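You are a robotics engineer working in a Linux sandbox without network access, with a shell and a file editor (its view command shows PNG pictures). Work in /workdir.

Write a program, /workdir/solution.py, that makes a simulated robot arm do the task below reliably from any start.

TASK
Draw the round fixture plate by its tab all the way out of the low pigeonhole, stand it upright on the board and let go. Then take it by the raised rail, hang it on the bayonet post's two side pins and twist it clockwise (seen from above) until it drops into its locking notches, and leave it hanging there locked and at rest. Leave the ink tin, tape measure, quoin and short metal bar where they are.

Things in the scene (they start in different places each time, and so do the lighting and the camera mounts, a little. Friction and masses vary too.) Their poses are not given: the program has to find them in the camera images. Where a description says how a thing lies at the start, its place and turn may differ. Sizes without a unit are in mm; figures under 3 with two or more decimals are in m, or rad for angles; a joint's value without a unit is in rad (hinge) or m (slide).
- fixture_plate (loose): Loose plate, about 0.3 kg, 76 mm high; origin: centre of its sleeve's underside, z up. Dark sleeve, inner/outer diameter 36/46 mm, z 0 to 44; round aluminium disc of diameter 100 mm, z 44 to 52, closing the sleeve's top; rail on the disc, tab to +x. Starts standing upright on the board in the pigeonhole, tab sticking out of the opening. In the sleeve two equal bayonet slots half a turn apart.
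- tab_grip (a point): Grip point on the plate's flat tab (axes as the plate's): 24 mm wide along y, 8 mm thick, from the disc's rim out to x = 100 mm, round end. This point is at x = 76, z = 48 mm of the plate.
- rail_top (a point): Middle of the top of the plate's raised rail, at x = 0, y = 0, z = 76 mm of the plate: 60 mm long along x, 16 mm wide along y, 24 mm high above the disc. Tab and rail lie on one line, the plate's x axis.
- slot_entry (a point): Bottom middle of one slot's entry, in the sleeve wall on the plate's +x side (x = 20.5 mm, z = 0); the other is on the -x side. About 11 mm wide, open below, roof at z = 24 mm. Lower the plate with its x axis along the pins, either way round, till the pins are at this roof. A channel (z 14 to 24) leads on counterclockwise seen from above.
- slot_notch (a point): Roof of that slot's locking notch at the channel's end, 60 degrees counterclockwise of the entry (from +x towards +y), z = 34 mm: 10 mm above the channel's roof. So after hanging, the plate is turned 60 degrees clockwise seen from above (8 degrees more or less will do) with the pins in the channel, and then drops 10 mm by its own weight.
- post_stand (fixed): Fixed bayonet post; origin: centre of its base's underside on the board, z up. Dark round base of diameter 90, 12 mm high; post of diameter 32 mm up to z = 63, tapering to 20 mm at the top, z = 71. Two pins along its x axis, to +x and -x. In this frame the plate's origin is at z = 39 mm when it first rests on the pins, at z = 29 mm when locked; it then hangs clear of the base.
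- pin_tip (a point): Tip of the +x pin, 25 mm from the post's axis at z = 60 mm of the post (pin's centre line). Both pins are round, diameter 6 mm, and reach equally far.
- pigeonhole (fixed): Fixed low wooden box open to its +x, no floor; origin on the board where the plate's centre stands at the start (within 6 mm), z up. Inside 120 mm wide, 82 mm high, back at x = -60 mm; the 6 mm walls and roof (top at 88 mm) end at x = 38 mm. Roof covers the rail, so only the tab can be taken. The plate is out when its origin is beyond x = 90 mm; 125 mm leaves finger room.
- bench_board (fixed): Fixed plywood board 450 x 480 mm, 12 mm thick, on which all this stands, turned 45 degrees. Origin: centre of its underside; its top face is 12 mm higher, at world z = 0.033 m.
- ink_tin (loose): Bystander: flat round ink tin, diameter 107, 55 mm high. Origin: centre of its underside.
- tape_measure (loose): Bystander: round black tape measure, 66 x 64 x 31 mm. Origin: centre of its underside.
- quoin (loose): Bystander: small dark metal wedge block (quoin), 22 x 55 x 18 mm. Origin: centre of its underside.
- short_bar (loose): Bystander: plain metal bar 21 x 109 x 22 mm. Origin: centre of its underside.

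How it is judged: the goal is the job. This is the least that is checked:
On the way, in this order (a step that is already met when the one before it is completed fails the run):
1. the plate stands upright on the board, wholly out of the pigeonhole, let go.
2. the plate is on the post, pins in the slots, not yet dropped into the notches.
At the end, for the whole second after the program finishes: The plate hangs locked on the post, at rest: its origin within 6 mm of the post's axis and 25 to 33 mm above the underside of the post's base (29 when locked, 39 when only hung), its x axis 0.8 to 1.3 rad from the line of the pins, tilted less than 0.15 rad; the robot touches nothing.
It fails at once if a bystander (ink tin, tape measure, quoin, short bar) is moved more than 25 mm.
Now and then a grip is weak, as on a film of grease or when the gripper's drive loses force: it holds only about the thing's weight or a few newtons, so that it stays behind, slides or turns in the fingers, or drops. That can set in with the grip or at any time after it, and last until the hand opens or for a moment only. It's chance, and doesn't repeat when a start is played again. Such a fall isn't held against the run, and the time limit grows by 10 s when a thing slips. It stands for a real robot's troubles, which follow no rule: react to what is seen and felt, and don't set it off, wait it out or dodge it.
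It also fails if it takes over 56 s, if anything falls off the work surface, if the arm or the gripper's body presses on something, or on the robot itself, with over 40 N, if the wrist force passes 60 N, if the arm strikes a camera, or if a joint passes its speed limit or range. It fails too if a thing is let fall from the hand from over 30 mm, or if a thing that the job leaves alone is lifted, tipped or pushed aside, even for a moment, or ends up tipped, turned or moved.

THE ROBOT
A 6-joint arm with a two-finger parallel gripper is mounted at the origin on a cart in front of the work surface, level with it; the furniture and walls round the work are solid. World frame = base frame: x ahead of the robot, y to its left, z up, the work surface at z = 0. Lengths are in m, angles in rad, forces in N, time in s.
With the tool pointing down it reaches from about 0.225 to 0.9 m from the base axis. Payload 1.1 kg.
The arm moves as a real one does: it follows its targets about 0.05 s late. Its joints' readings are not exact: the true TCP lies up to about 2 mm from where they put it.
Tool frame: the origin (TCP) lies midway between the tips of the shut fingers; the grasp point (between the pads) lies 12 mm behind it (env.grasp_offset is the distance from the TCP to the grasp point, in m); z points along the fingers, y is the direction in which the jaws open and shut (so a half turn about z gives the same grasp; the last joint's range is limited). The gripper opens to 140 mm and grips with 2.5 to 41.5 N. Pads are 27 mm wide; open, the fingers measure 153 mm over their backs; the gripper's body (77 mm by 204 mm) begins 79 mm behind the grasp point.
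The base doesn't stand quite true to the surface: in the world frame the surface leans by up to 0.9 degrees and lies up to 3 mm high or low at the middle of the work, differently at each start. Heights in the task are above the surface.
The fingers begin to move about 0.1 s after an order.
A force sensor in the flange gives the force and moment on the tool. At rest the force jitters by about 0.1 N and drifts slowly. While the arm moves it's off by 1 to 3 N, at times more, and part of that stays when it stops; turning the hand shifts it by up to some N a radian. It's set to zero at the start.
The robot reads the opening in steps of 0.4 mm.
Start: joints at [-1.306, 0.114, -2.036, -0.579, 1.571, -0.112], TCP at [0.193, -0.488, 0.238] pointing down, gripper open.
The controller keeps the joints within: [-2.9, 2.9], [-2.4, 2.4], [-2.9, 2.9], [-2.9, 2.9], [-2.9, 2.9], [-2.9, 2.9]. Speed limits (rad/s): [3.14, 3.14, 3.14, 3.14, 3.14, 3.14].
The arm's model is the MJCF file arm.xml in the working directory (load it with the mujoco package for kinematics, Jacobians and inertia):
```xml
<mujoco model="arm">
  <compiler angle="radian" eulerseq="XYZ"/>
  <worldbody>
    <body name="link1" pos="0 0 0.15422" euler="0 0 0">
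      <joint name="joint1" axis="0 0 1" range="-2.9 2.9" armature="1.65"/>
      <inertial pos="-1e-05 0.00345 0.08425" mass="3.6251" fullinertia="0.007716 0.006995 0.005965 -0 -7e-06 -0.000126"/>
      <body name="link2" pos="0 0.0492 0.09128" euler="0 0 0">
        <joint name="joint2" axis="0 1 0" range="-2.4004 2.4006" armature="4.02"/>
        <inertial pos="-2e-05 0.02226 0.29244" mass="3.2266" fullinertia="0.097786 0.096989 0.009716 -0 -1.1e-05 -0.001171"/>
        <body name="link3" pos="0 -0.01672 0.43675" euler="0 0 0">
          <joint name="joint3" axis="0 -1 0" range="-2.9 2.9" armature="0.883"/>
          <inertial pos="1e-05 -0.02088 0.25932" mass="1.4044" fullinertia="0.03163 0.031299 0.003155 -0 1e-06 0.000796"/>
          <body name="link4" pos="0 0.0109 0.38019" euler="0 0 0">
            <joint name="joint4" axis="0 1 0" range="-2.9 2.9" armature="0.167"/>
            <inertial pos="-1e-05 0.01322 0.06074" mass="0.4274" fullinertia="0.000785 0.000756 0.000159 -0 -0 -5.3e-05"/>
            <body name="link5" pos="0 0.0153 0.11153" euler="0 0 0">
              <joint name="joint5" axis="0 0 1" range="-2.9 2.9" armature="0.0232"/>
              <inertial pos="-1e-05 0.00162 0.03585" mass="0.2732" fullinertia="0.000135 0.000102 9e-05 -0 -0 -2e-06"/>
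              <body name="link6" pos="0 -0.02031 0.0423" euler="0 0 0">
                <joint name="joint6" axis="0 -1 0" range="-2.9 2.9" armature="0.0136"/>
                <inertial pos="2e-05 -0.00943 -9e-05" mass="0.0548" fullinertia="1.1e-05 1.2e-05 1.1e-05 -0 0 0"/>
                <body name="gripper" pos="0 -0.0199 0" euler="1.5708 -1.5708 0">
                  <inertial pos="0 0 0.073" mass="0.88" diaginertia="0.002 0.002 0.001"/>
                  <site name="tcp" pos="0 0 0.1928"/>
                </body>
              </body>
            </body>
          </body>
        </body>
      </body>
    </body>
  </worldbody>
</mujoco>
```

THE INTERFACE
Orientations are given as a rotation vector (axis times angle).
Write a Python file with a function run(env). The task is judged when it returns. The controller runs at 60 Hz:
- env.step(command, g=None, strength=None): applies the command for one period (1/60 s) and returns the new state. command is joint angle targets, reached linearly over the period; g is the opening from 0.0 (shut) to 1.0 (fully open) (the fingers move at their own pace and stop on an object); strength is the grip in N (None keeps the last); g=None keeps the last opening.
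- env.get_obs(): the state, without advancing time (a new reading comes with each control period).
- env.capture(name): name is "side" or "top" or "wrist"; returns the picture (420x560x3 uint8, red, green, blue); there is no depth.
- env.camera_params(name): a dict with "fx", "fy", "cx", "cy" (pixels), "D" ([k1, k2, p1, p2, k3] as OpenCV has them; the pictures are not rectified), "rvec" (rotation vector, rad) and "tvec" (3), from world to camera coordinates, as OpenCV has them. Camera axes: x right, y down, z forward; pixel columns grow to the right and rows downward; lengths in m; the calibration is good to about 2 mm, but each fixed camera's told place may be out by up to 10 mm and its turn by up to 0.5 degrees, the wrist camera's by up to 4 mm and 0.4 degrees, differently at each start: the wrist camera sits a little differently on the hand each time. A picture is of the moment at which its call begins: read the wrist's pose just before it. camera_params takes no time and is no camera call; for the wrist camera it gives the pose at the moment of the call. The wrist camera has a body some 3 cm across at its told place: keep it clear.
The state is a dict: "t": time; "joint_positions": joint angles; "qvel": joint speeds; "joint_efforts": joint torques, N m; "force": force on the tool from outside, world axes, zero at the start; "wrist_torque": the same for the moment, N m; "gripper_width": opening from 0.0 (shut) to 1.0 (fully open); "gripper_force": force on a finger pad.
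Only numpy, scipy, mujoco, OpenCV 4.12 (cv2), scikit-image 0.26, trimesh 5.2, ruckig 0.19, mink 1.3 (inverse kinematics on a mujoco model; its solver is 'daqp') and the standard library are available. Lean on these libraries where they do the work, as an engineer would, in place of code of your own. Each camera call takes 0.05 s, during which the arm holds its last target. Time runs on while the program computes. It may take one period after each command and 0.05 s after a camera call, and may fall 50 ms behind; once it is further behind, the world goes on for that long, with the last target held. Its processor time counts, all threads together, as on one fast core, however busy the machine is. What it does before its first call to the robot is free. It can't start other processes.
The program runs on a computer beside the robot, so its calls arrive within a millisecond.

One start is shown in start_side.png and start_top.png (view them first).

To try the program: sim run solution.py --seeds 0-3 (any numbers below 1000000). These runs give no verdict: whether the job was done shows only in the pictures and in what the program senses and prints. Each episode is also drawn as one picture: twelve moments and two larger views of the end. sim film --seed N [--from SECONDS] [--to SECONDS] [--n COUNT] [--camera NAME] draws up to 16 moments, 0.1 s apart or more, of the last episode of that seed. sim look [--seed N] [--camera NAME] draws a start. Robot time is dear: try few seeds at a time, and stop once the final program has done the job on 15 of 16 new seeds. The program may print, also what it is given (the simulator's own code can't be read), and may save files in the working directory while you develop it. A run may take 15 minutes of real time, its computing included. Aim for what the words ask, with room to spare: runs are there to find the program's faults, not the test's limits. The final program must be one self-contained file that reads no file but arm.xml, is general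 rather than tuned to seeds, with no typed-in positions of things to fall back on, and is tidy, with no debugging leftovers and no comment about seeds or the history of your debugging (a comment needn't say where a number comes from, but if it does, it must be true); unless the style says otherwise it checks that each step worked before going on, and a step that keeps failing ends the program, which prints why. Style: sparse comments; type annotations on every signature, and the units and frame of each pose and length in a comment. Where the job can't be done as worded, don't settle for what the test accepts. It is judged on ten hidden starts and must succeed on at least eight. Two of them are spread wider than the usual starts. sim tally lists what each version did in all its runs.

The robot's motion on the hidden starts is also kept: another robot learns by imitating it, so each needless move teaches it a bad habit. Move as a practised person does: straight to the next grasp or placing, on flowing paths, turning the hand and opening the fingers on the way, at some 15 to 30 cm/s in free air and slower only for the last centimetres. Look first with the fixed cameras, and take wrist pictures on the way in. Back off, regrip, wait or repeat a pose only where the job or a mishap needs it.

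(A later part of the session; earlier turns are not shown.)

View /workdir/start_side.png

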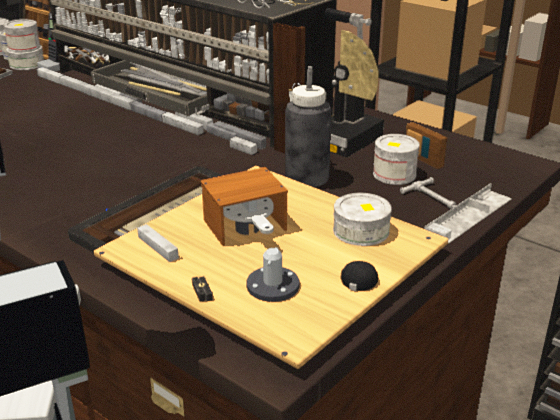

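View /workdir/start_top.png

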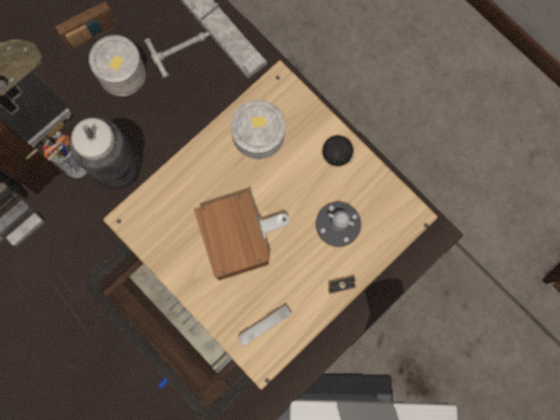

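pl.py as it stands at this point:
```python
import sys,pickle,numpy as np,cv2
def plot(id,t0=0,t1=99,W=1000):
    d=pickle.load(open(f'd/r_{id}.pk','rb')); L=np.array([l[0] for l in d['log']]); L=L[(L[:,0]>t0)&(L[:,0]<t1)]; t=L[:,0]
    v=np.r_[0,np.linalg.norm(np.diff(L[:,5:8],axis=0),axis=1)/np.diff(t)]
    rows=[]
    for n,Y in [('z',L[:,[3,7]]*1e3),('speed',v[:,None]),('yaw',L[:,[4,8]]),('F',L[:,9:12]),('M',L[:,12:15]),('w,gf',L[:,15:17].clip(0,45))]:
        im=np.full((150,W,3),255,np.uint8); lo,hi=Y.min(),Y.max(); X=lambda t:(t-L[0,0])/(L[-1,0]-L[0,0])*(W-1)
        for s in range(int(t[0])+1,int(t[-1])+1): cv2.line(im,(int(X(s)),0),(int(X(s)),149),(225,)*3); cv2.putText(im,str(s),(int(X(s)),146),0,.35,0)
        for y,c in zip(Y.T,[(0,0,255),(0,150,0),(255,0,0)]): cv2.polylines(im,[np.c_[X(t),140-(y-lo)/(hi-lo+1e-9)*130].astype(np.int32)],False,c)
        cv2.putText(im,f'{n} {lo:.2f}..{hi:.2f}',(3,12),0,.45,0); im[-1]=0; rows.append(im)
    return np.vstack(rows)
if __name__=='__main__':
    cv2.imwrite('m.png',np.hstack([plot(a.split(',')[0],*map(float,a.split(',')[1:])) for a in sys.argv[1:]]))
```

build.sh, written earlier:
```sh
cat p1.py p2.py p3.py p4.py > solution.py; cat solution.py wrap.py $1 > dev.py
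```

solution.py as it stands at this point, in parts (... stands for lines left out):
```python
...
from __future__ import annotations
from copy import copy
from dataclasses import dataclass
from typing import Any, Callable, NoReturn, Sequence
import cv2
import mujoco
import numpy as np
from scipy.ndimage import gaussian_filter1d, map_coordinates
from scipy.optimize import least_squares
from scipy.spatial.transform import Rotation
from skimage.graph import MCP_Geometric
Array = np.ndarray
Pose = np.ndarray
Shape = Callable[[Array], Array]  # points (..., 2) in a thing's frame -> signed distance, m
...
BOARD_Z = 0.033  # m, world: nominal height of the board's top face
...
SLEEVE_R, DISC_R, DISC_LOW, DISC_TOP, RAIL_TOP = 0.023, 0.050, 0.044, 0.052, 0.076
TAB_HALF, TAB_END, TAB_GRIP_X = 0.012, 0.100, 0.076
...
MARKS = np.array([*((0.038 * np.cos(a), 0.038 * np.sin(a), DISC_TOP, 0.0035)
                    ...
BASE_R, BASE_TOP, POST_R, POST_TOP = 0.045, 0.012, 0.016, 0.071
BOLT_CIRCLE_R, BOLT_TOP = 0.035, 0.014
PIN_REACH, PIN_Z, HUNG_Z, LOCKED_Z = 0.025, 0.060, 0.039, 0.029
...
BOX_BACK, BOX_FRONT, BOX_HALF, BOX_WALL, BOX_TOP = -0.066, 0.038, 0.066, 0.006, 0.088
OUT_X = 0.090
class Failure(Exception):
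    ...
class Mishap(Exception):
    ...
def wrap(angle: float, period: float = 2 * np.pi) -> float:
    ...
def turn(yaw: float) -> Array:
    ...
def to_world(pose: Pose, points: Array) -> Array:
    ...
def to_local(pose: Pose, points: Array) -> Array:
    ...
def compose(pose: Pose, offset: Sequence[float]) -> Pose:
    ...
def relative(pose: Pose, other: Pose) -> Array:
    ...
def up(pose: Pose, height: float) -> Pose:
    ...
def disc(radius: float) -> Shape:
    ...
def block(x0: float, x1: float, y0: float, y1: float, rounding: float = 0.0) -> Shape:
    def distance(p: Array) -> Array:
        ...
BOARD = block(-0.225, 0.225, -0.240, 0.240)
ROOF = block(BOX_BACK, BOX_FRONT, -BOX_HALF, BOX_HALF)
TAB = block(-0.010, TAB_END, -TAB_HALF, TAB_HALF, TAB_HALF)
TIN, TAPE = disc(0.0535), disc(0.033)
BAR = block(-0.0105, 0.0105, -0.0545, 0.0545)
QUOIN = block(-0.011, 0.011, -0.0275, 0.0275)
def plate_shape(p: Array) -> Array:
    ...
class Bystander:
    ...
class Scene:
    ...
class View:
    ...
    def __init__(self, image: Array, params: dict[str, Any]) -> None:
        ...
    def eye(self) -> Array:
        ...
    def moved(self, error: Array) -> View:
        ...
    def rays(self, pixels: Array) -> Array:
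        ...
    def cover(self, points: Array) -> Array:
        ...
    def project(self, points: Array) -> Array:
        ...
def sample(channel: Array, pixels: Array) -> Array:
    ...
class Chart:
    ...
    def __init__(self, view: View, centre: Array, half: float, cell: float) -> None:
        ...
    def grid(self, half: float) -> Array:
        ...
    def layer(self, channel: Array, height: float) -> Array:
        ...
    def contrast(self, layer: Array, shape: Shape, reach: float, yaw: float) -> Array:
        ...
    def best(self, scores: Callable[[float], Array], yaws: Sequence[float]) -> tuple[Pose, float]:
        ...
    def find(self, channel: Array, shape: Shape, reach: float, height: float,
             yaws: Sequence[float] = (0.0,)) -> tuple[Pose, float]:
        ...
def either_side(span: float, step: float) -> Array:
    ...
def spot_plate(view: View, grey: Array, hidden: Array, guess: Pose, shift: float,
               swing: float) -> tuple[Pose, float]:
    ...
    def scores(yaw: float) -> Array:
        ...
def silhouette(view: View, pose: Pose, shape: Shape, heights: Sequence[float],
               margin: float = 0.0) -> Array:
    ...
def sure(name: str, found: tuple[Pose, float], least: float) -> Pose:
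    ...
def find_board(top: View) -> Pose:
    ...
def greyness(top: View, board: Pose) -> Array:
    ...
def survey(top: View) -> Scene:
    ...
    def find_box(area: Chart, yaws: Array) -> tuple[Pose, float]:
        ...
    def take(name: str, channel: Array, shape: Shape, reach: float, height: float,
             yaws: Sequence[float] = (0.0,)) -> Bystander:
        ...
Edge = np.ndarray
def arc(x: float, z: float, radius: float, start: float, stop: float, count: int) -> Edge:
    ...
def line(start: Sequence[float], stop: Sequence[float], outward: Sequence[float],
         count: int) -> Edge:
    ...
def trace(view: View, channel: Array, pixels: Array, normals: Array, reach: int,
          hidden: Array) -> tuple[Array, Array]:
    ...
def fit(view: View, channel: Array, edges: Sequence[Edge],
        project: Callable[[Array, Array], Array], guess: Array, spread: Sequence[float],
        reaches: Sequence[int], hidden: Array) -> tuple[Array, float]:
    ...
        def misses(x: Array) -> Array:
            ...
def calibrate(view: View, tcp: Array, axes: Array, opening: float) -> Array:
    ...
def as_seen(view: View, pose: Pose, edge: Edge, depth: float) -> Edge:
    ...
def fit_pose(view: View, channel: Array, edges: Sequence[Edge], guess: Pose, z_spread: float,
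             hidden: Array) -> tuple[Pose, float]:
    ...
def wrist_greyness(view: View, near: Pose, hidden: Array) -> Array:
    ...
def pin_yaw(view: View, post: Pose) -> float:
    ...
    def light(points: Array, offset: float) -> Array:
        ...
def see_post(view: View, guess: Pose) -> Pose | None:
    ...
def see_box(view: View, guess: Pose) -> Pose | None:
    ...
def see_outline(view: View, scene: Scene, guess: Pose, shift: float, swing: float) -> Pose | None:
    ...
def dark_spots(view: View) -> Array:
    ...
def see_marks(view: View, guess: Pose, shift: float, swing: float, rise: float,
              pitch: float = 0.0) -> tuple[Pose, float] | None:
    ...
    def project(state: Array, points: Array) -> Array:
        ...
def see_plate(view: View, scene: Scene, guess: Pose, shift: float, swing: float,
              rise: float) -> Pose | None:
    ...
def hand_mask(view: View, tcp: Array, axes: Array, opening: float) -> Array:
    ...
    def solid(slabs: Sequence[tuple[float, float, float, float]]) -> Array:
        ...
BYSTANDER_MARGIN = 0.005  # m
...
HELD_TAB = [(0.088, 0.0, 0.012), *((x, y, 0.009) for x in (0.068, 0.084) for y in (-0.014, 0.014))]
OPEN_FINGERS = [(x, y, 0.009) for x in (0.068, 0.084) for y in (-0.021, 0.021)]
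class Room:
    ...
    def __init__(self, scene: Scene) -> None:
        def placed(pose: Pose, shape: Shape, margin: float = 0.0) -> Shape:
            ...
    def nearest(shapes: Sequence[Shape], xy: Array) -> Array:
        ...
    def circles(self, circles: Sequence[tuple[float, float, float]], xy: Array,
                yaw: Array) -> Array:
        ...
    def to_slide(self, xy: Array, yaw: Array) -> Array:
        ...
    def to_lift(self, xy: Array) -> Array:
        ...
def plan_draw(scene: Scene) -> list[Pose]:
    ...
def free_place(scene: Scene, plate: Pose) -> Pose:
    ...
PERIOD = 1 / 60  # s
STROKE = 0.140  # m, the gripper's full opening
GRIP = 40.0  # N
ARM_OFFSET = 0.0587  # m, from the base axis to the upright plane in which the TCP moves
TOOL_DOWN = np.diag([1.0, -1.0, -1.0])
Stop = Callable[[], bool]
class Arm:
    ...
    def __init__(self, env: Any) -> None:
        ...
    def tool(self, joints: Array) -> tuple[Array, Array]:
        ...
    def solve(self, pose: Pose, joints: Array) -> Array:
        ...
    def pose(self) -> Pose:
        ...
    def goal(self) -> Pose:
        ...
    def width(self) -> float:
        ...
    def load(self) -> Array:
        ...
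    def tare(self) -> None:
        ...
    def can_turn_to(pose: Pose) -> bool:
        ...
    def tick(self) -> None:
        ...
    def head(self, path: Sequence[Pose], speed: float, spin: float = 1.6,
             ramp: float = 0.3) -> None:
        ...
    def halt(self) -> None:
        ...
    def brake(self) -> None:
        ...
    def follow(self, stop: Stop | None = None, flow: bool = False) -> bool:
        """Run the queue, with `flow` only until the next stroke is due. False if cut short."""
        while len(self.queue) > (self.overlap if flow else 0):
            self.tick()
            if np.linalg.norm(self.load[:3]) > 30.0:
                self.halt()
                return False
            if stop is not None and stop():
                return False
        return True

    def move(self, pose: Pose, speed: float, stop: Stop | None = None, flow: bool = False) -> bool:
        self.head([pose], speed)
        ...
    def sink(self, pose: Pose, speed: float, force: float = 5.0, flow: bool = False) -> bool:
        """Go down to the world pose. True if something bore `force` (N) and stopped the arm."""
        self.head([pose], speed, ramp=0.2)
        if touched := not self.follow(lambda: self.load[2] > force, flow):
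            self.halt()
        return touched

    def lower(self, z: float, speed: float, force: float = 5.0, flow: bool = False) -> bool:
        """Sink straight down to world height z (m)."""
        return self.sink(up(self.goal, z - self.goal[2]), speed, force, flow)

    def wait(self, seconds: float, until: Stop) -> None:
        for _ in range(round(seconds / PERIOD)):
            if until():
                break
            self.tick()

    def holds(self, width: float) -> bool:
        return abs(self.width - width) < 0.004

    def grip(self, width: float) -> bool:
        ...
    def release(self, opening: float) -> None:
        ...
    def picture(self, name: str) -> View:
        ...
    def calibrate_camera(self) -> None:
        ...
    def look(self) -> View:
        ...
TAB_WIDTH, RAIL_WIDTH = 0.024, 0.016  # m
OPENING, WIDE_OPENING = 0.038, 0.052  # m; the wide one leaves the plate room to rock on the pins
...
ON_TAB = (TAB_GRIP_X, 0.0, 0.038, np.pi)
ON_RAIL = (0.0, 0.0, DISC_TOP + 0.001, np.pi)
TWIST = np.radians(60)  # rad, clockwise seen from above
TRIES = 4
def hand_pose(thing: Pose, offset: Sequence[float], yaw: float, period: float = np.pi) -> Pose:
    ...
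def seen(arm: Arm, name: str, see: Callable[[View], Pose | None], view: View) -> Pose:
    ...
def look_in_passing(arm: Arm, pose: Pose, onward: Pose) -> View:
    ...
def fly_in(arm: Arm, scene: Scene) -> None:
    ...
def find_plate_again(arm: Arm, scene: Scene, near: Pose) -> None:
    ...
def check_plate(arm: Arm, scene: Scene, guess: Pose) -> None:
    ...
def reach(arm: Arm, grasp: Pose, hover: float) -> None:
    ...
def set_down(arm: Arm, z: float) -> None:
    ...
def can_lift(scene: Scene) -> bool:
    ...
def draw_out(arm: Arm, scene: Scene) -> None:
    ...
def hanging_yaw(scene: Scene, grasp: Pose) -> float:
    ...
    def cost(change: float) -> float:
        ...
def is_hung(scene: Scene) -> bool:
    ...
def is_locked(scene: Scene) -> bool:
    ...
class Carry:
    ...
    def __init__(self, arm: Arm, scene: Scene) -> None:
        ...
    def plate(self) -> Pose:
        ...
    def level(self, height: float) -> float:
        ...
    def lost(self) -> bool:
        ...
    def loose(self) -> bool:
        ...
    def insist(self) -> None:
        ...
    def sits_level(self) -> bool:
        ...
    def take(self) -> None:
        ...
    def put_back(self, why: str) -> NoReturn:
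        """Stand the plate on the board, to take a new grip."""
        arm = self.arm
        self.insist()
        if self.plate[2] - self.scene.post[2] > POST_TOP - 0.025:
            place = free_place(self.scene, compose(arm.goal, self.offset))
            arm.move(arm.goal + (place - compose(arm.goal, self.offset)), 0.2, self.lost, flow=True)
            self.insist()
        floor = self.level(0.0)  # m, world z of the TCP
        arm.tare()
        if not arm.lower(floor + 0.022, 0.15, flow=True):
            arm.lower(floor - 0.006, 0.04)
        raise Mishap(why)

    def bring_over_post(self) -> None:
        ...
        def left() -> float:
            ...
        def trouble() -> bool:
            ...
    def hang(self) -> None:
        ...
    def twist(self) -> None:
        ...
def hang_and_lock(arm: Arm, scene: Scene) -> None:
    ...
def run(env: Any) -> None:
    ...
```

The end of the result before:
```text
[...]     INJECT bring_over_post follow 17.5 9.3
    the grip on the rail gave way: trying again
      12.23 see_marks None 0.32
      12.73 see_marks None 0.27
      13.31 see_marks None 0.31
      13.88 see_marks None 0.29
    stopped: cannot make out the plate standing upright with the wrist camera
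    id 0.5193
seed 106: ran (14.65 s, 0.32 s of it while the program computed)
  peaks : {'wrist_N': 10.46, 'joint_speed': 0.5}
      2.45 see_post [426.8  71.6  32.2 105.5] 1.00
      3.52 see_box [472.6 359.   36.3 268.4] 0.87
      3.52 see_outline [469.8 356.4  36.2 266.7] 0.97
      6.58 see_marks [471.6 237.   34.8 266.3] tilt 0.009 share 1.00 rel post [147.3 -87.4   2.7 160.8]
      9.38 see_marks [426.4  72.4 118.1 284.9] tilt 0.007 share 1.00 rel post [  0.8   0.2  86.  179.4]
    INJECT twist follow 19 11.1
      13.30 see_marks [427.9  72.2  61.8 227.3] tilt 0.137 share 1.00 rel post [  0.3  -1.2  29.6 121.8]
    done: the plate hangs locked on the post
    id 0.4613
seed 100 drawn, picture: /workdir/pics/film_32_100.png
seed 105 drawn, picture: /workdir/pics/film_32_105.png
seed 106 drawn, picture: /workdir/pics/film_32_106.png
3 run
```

```bash
cd /workdir; f=$(sim film --seed 105 --from 9.3 --to 12.1 --n 9 --camera side | awk '{print $2}'); python3 -c "
exec(open('lib.py').read()); import pl
d,sc,V=load('0.5193'); a=cv2.imread('$f'); cv2.imwrite('m.png',np.hstack([a,np.vstack([V[5].im,pl.plot('0.5193',8.5,12,560)[-480:]])]))"
```

View /workdir/m.png

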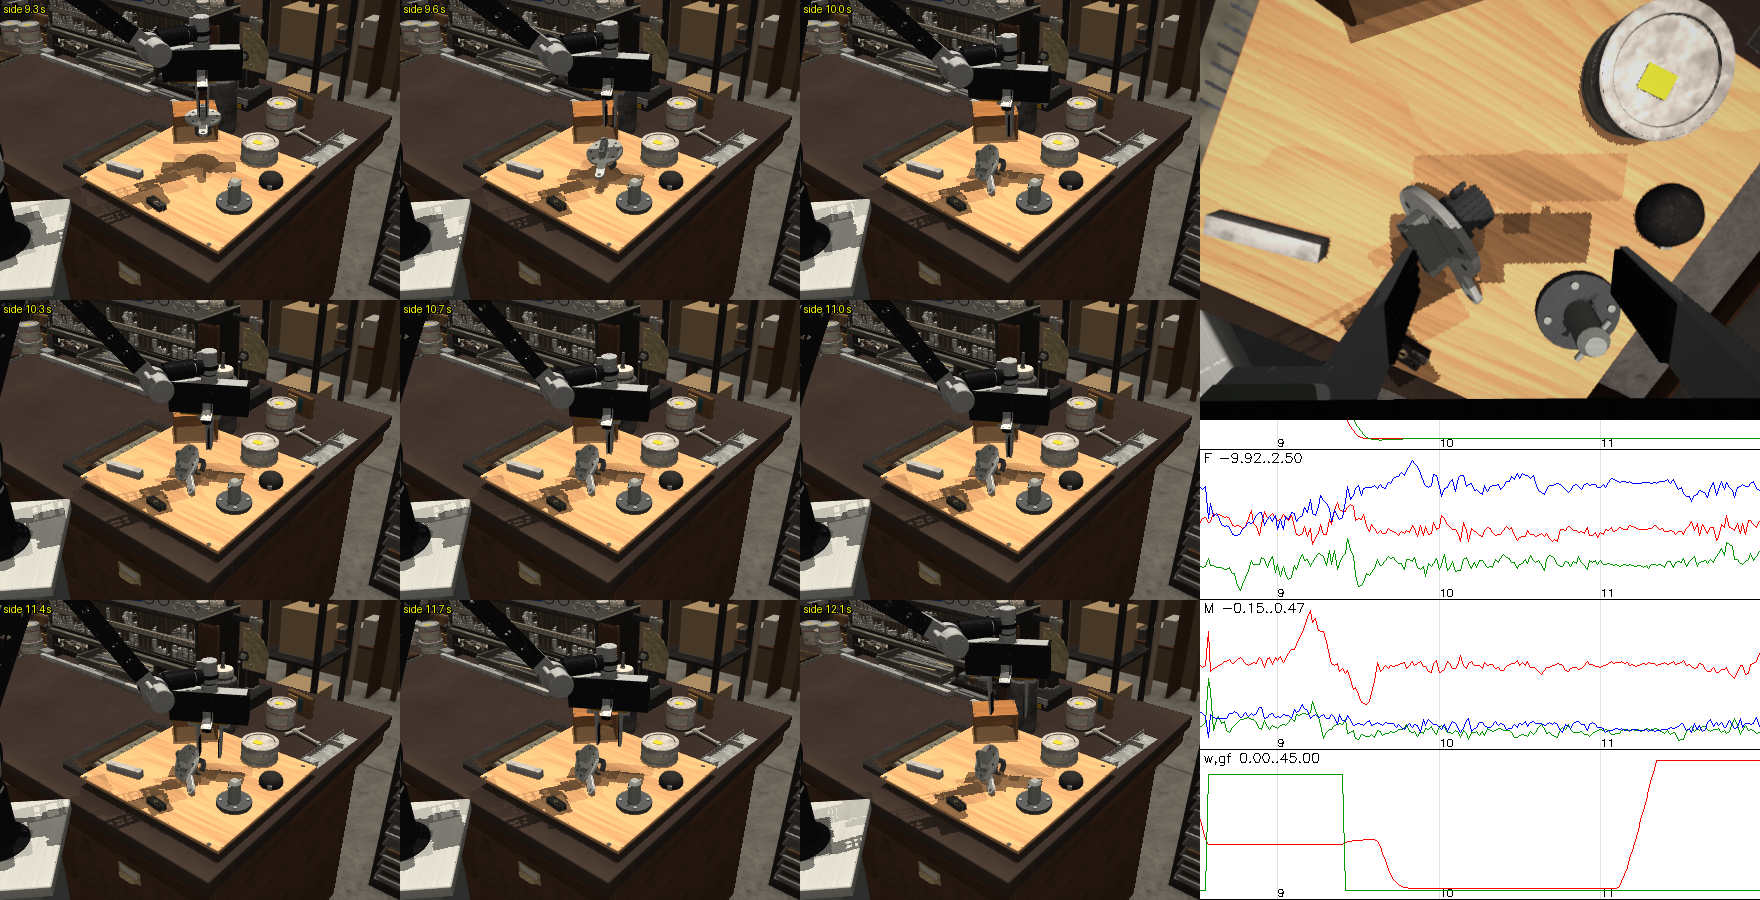

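```bash
cd /workdir; python3 - <<'E'
def rep(a,b):
    global s
    assert a in s, a
    s=s.replace(a,b)
s=open('p4.py').read()
a=s.index('    def sink'); b=s.index('    def wait')
s=s[:a]+'''    def lower(self, z: float, speed: float, force: float = 5.0, flow: bool = False) -> bool:
        """Go down to world height z (m). True if stopped by `force` (N) or by an emptied hand."""
        self.head([up(self.goal, z - self.goal[2])], speed, ramp=0.2)
        if stopped := not self.follow(lambda: self.load[2] > force or self.width < 0.008, flow):
            self.halt()
        return stopped

'''+s[b:]
rep('''            arm.lower(floor - 0.006, 0.04)
        raise''','''            arm.lower(floor - 0.006, 0.04)
        self.insist()
        raise''')
rep('''            return False
        self.offset[[0, 2]] = relative(hand, found[0])[[0, 2]]
''','''            return False
        slide = (relative(hand, found[0]) - self.offset) * (1, 0, 1, 0)  # m, hand's frame
        if np.linalg.norm(slide) > 0.004:
            print("the plate has slid in the fingers: allowing for it")
        self.offset += slide
''')
open('p4.py','w').write(s)
E
sh build.sh; sim run solution.py --seeds 5000-5007 | grep -v 'printed'| sed 's/(forces smoothed.*limit)//'
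```

```text
seed 5000: ran (14.98 s, 0.33 s of it while the program computed)
  peaks : {'wrist_N': 12.36, 'joint_speed': 0.59}
    done: the plate hangs locked on the post
seed 5001: ran (15.62 s, 0.29 s of it while the program computed)
  peaks : {'wrist_N': 6.77, 'joint_speed': 0.42}
    done: the plate hangs locked on the post
seed 5002: ran (20.1 s, 0.35 s of it while the program computed)
  peaks : {'wrist_N': 7.32, 'joint_speed': 0.38}
    the plate has slid in the fingers: allowing for it
    the plate has turned in the fingers: trying again
    done: the plate hangs locked on the post
seed 5003: ran (15.27 s, 0.42 s of it while the program computed)
  peaks : {'wrist_N': 9.06, 'joint_speed': 0.41}
    done: the plate hangs locked on the post
seed 5004: ran (14.69 s, 0.33 s of it while the program computed)
  peaks : {'wrist_N': 8.32, 'joint_speed': 0.62}
    done: the plate hangs locked on the post
seed 5005: ran (14.97 s, 0.31 s of it while the program computed)
  peaks : {'wrist_N': 5.36, 'joint_speed': 0.4}
    done: the plate hangs locked on the post
seed 5006: ran (15.07 s, 0.25 s of it while the program computed)
  peaks : {'wrist_N': 11.91, 'joint_speed': 0.38}
    done: the plate hangs locked on the post
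seed 5007: ran (14.93 s, 0.27 s of it while the program computed)
  peaks : {'wrist_N': 7.29, 'joint_speed': 0.38}
    done: the plate hangs locked on the post
seed 5000 drawn, picture: /workdir/pics/film_40_5000.png
seed 5001 drawn, picture: /workdir/pics/film_40_5001.png
seed 5002 drawn, picture: /workdir/pics/film_40_5002.png
seed 5003 drawn, picture: /workdir/pics/film_40_5003.png
seed 5004 drawn, picture: /workdir/pics/film_40_5004.png
seed 5005 drawn, picture: /workdir/pics/film_40_5005.png
seed 5006 drawn, picture: /workdir/pics/film_40_5006.png
seed 5007 drawn, picture: /workdir/pics/film_40_5007.png
8 run
```

```bash
cd /workdir; cat > ends.py <<'E'
import sys,glob,cv2,numpy as np
o=[]
for s in range(int(sys.argv[1]),int(sys.argv[2])+1):
    im=cv2.imread(glob.glob(f'pics/film_*_{s}.png')[0]); a=im[:225,:300]; b=im[450:675,900:]
    d=cv2.resize(np.clip(cv2.absdiff(a,b).astype(int)*3+b//4,0,255).astype(np.uint8)[60:210,40:260],(480,327),interpolation=cv2.INTER_CUBIC)
    cv2.putText(d,str(s),(5,20),0,.7,(0,255,255),2); o.append(np.vstack([d,cv2.resize(im[675:,:600],(480,360))]))
cv2.imwrite('m.png',np.vstack([np.hstack(o[:4]),np.hstack(o[4:])]))
E
python3 ends.py 5000 5007; cp $(sim film --seed 5002 --from 8.5 --to 14 --n 12 --camera side | awk '{print $2}') m0.png
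```

View /workdir/m.png

View /workdir/m0.png

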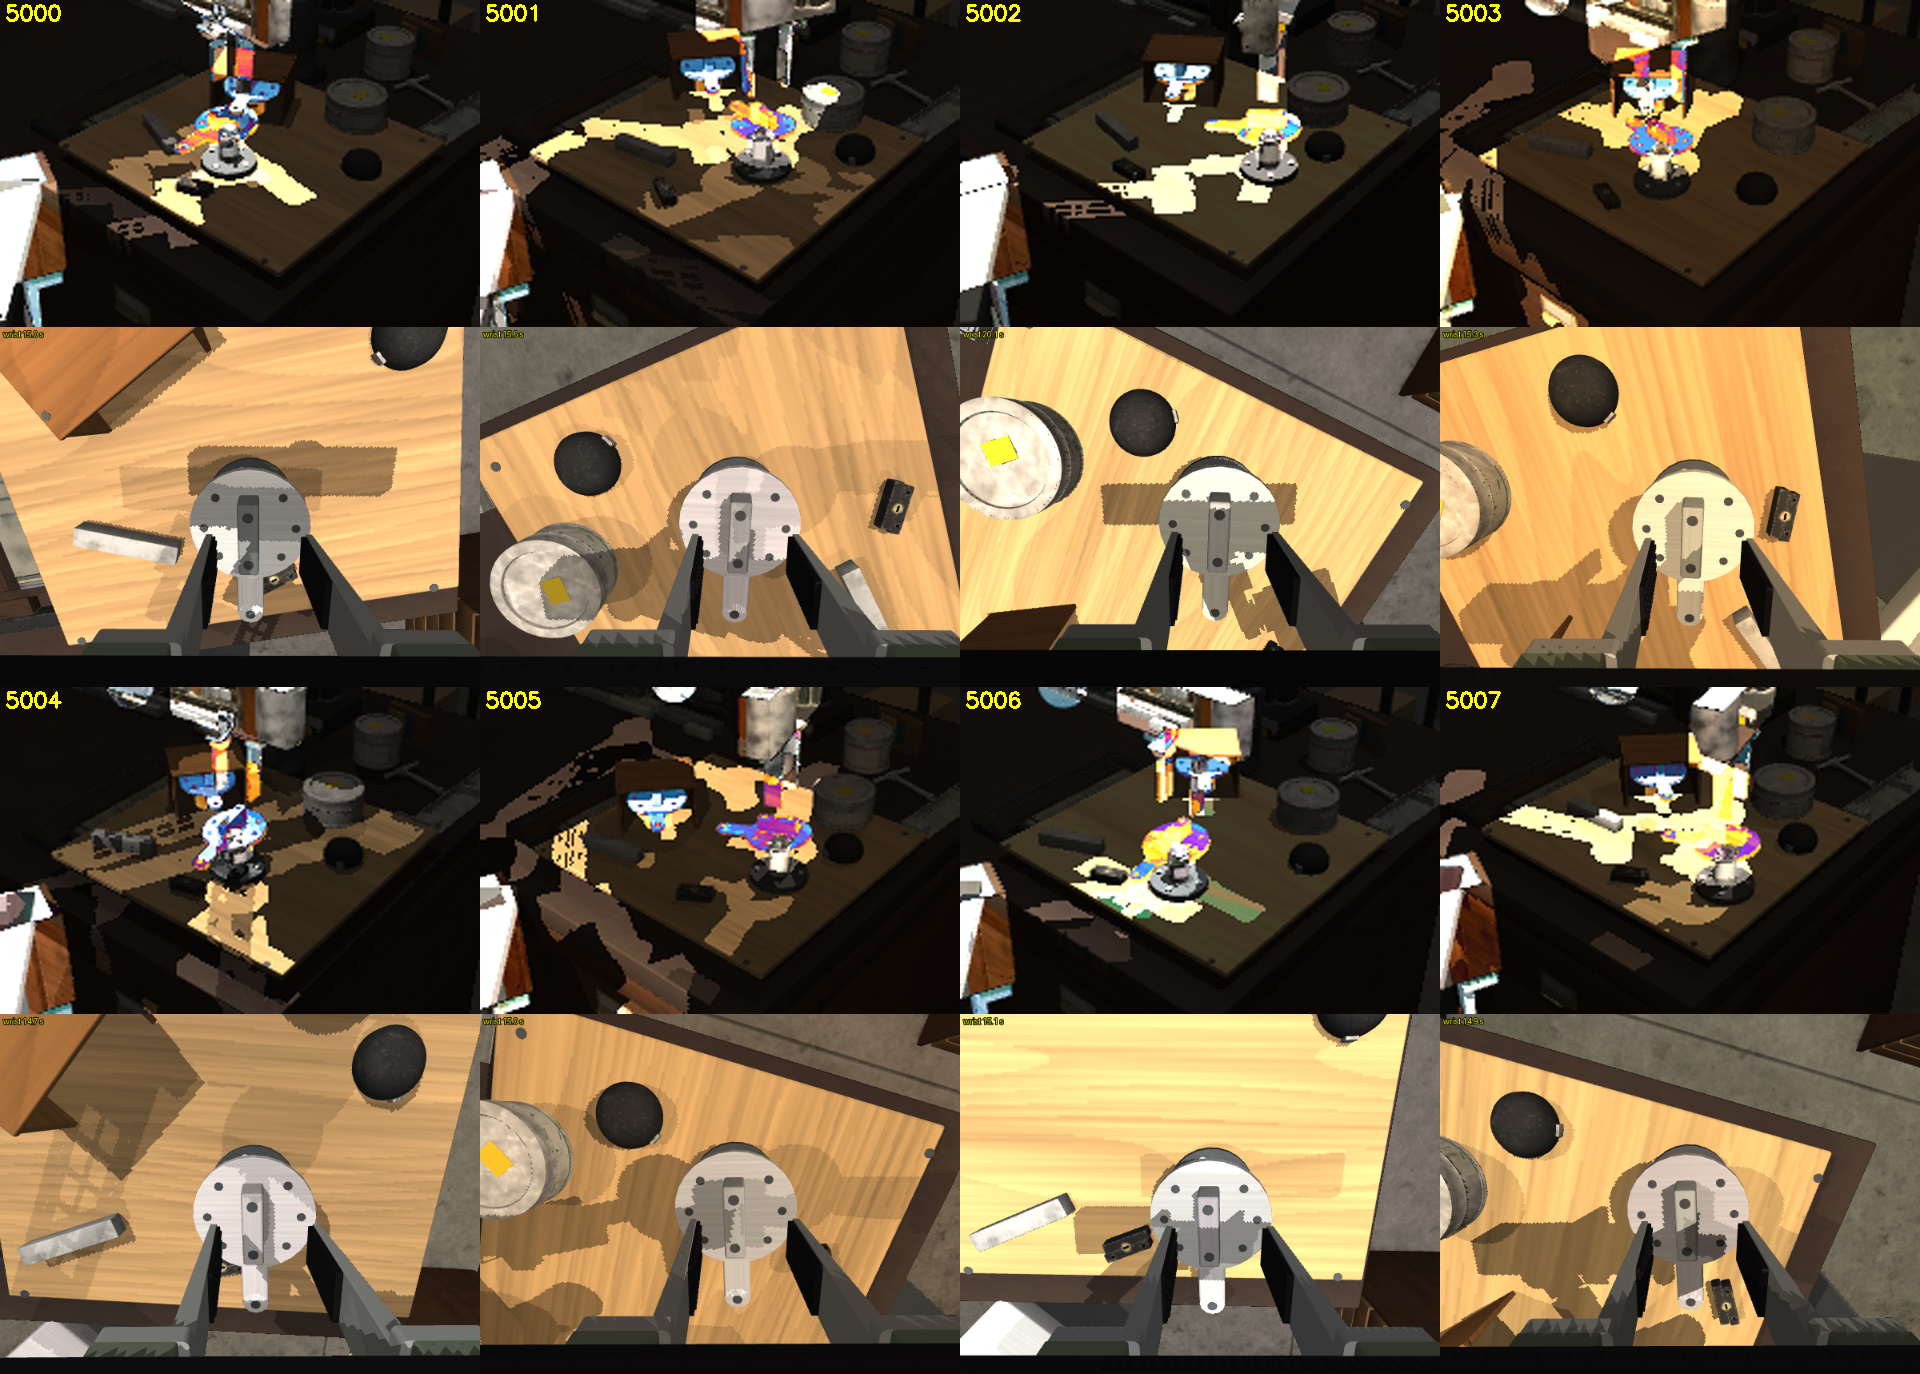

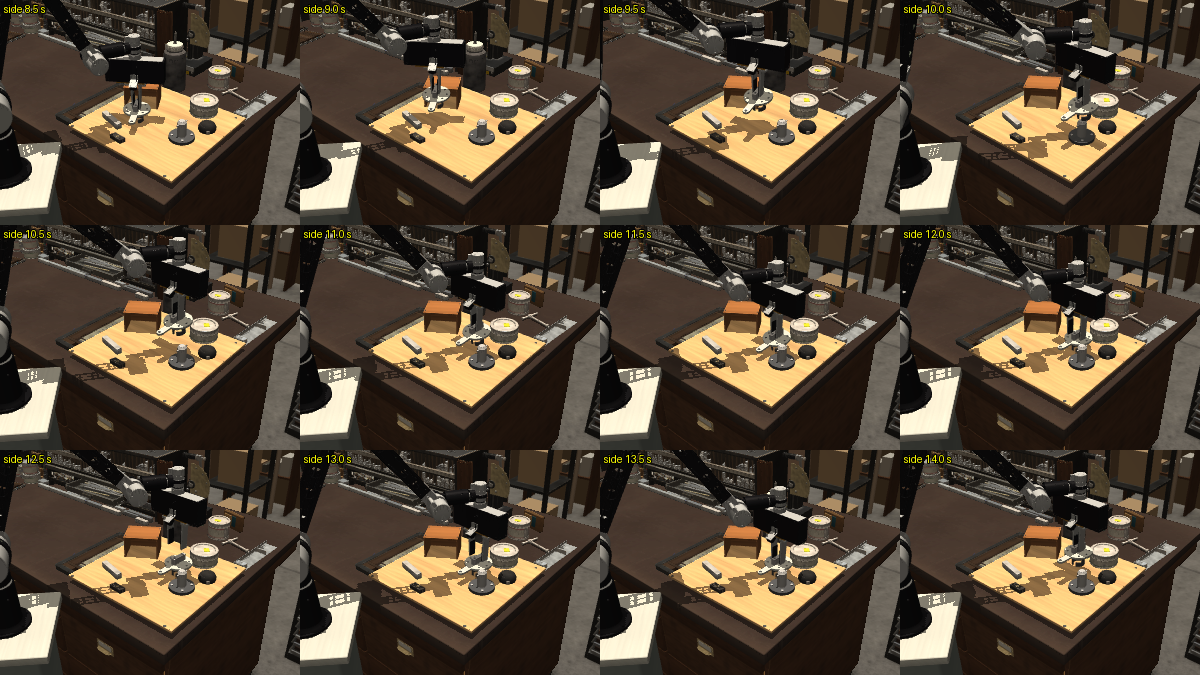

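```bash
cd /workdir; sim run solution.py --seeds 5008-5015 | grep -v 'printed\|drawn'| sed 's/(forces smoothed.*limit)//'; python3 ends.py 5008 5015; sim tally | tail -30; python3 - <<'E'
import ast,re
s=open('/workdir/solution.py').read(); t=ast.parse(s)
for n in ast.walk(t):
    if isinstance(n,ast.FunctionDef):
        if n.returns is None or any(a.annotation is None and a.arg!='self' for a in n.args.args): print('unannotated',n.name)
names={n.name for n in ast.walk(t) if isinstance(n,(ast.FunctionDef,ast.ClassDef,ast.alias))}|{n.id for n in ast.walk(t) if isinstance(n,ast.Name) and isinstance(n.ctx,ast.Store)}
print('used once:',[n for n in names if len(re.findall(r'\b'+n+r'\b',s))==1], 'leftovers:',re.findall(r'seed|SC\[|pickle|imwrite|open\(',s), len(s.splitlines()))
E
```

View /workdir/m.png

```text
seed 5008: ran (15.42 s, 0.57 s of it while the program computed)
  peaks : {'wrist_N': 8.42, 'joint_speed': 0.39}
    done: the plate hangs locked on the post
seed 5009: ran (15.22 s, 0.25 s of it while the program computed)
  peaks : {'wrist_N': 6.83, 'joint_speed': 0.55}
    done: the plate hangs locked on the post
seed 5010: ran (14.67 s, 0.25 s of it while the program computed)
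  peaks : {'wrist_N': 6.46, 'joint_speed': 0.38}
    done: the plate hangs locked on the post
seed 5011: ran (14.73 s, 0.2 s of it while the program computed)
  peaks : {'wrist_N': 4.47, 'joint_speed': 0.38}
    done: the plate hangs locked on the post
seed 5012: ran (15.62 s, 0.28 s of it while the program computed)
  peaks : {'wrist_N': 5.2, 'joint_speed': 0.38}
    done: the plate hangs locked on the post
seed 5013: ran (15.1 s, 0.35 s of it while the program computed)
  peaks : {'wrist_N': 9.39, 'joint_speed': 0.38}
    done: the plate hangs locked on the post
seed 5014: ran (15.13 s, 0.25 s of it while the program computed)
  peaks : {'wrist_N': 6.06, 'joint_speed': 0.38}
    done: the plate hangs locked on the post
seed 5015: ran (15.1 s, 0.38 s of it while the program computed)
  peaks : {'wrist_N': 9.5, 'joint_speed': 0.51}
    done: the plate hangs locked on the post
8 run
version 1, probe.py: 1 runs, on seeds 0; peak wrist force 0 N, highest fall 0 mm, largest shift of a thing to be left alone 0 mm
version 2, probe.py: 4 runs, on seeds 20-23; peak wrist force 3 N, highest fall 0 mm, largest shift of a thing to be left alone 0 mm
version 3, dev.py: 2 runs, on seeds 21-22; peak wrist force 14 N, highest fall 0 mm, largest shift of a thing to be left alone 0 mm
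version 4, dev.py: 6 runs, on seeds 2,14,23,38,40,55; peak wrist force 25 N, highest fall 0 mm, largest shift of a thing to be left alone 0 mm
version 5, dev.py: 3 runs, on seeds 2,14,40; peak wrist force 15 N, highest fall 0 mm, largest shift of a thing to be left alone 0 mm
version 6, dev.py: 8 runs, on seeds 100-107; peak wrist force 14 N, highest fall 0 mm, largest shift of a thing to be left alone 0 mm
version 7, dev.py: 5 runs, on seeds 100-102,104,107; peak wrist force 18 N, highest fall 56 mm, largest shift of a thing to be left alone 47 mm
version 8, dev.py: 3 runs, on seeds 100,105-106; peak wrist force 10 N, highest fall 56 mm, largest shift of a thing to be left alone 0 mm
version 9, solution.py as it stands: 16 runs, on seeds 5000-5015; peak wrist force 12 N, highest fall 0 mm, largest shift of a thing to be left alone 0 mm
used once: ['numpy', 'annotations', 'run'] leftovers: [] 1156
```

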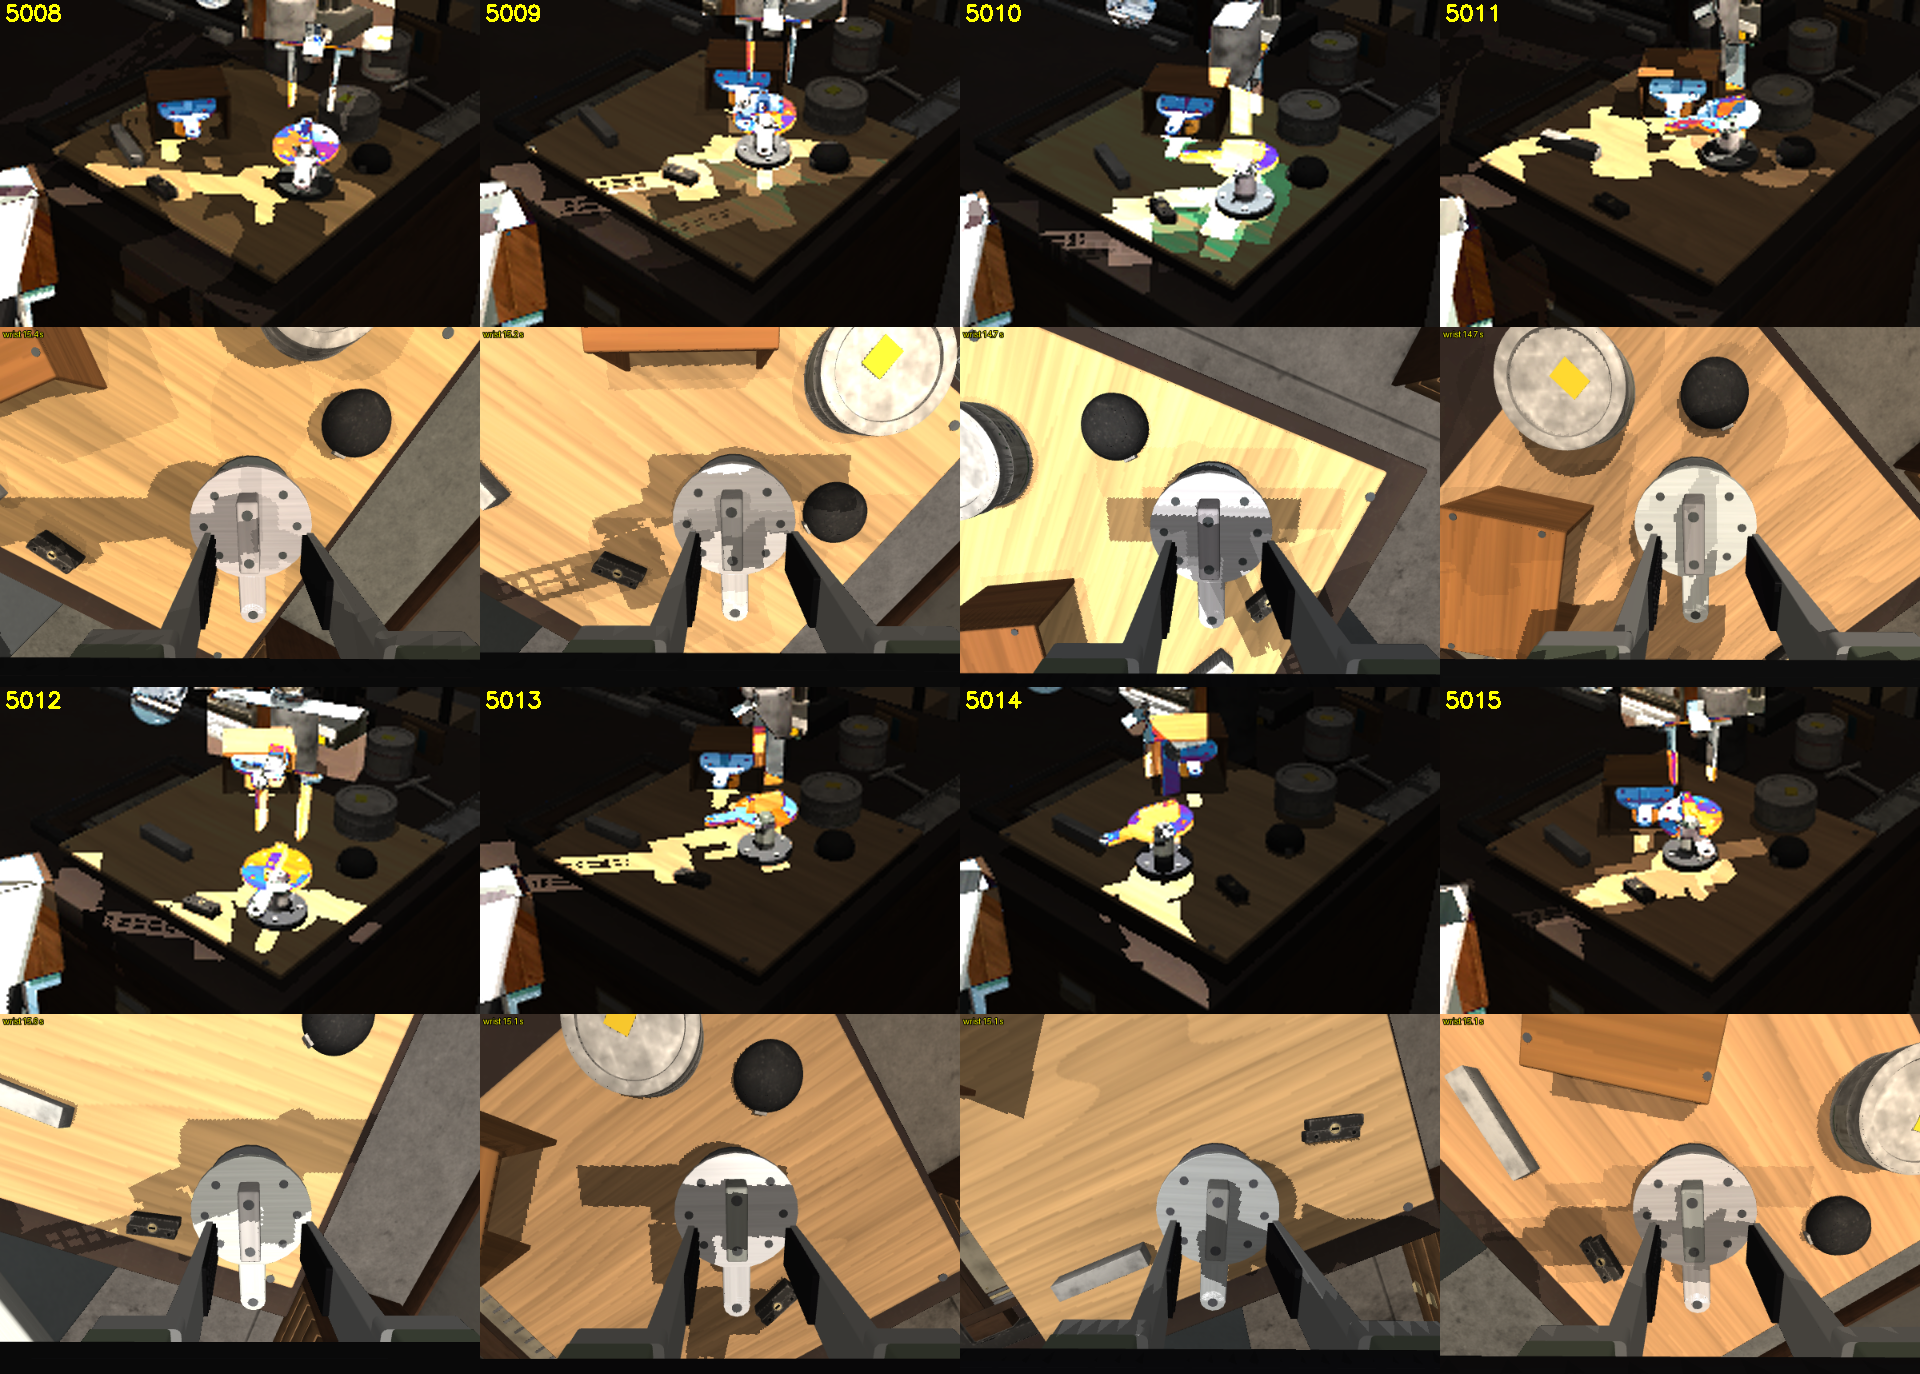

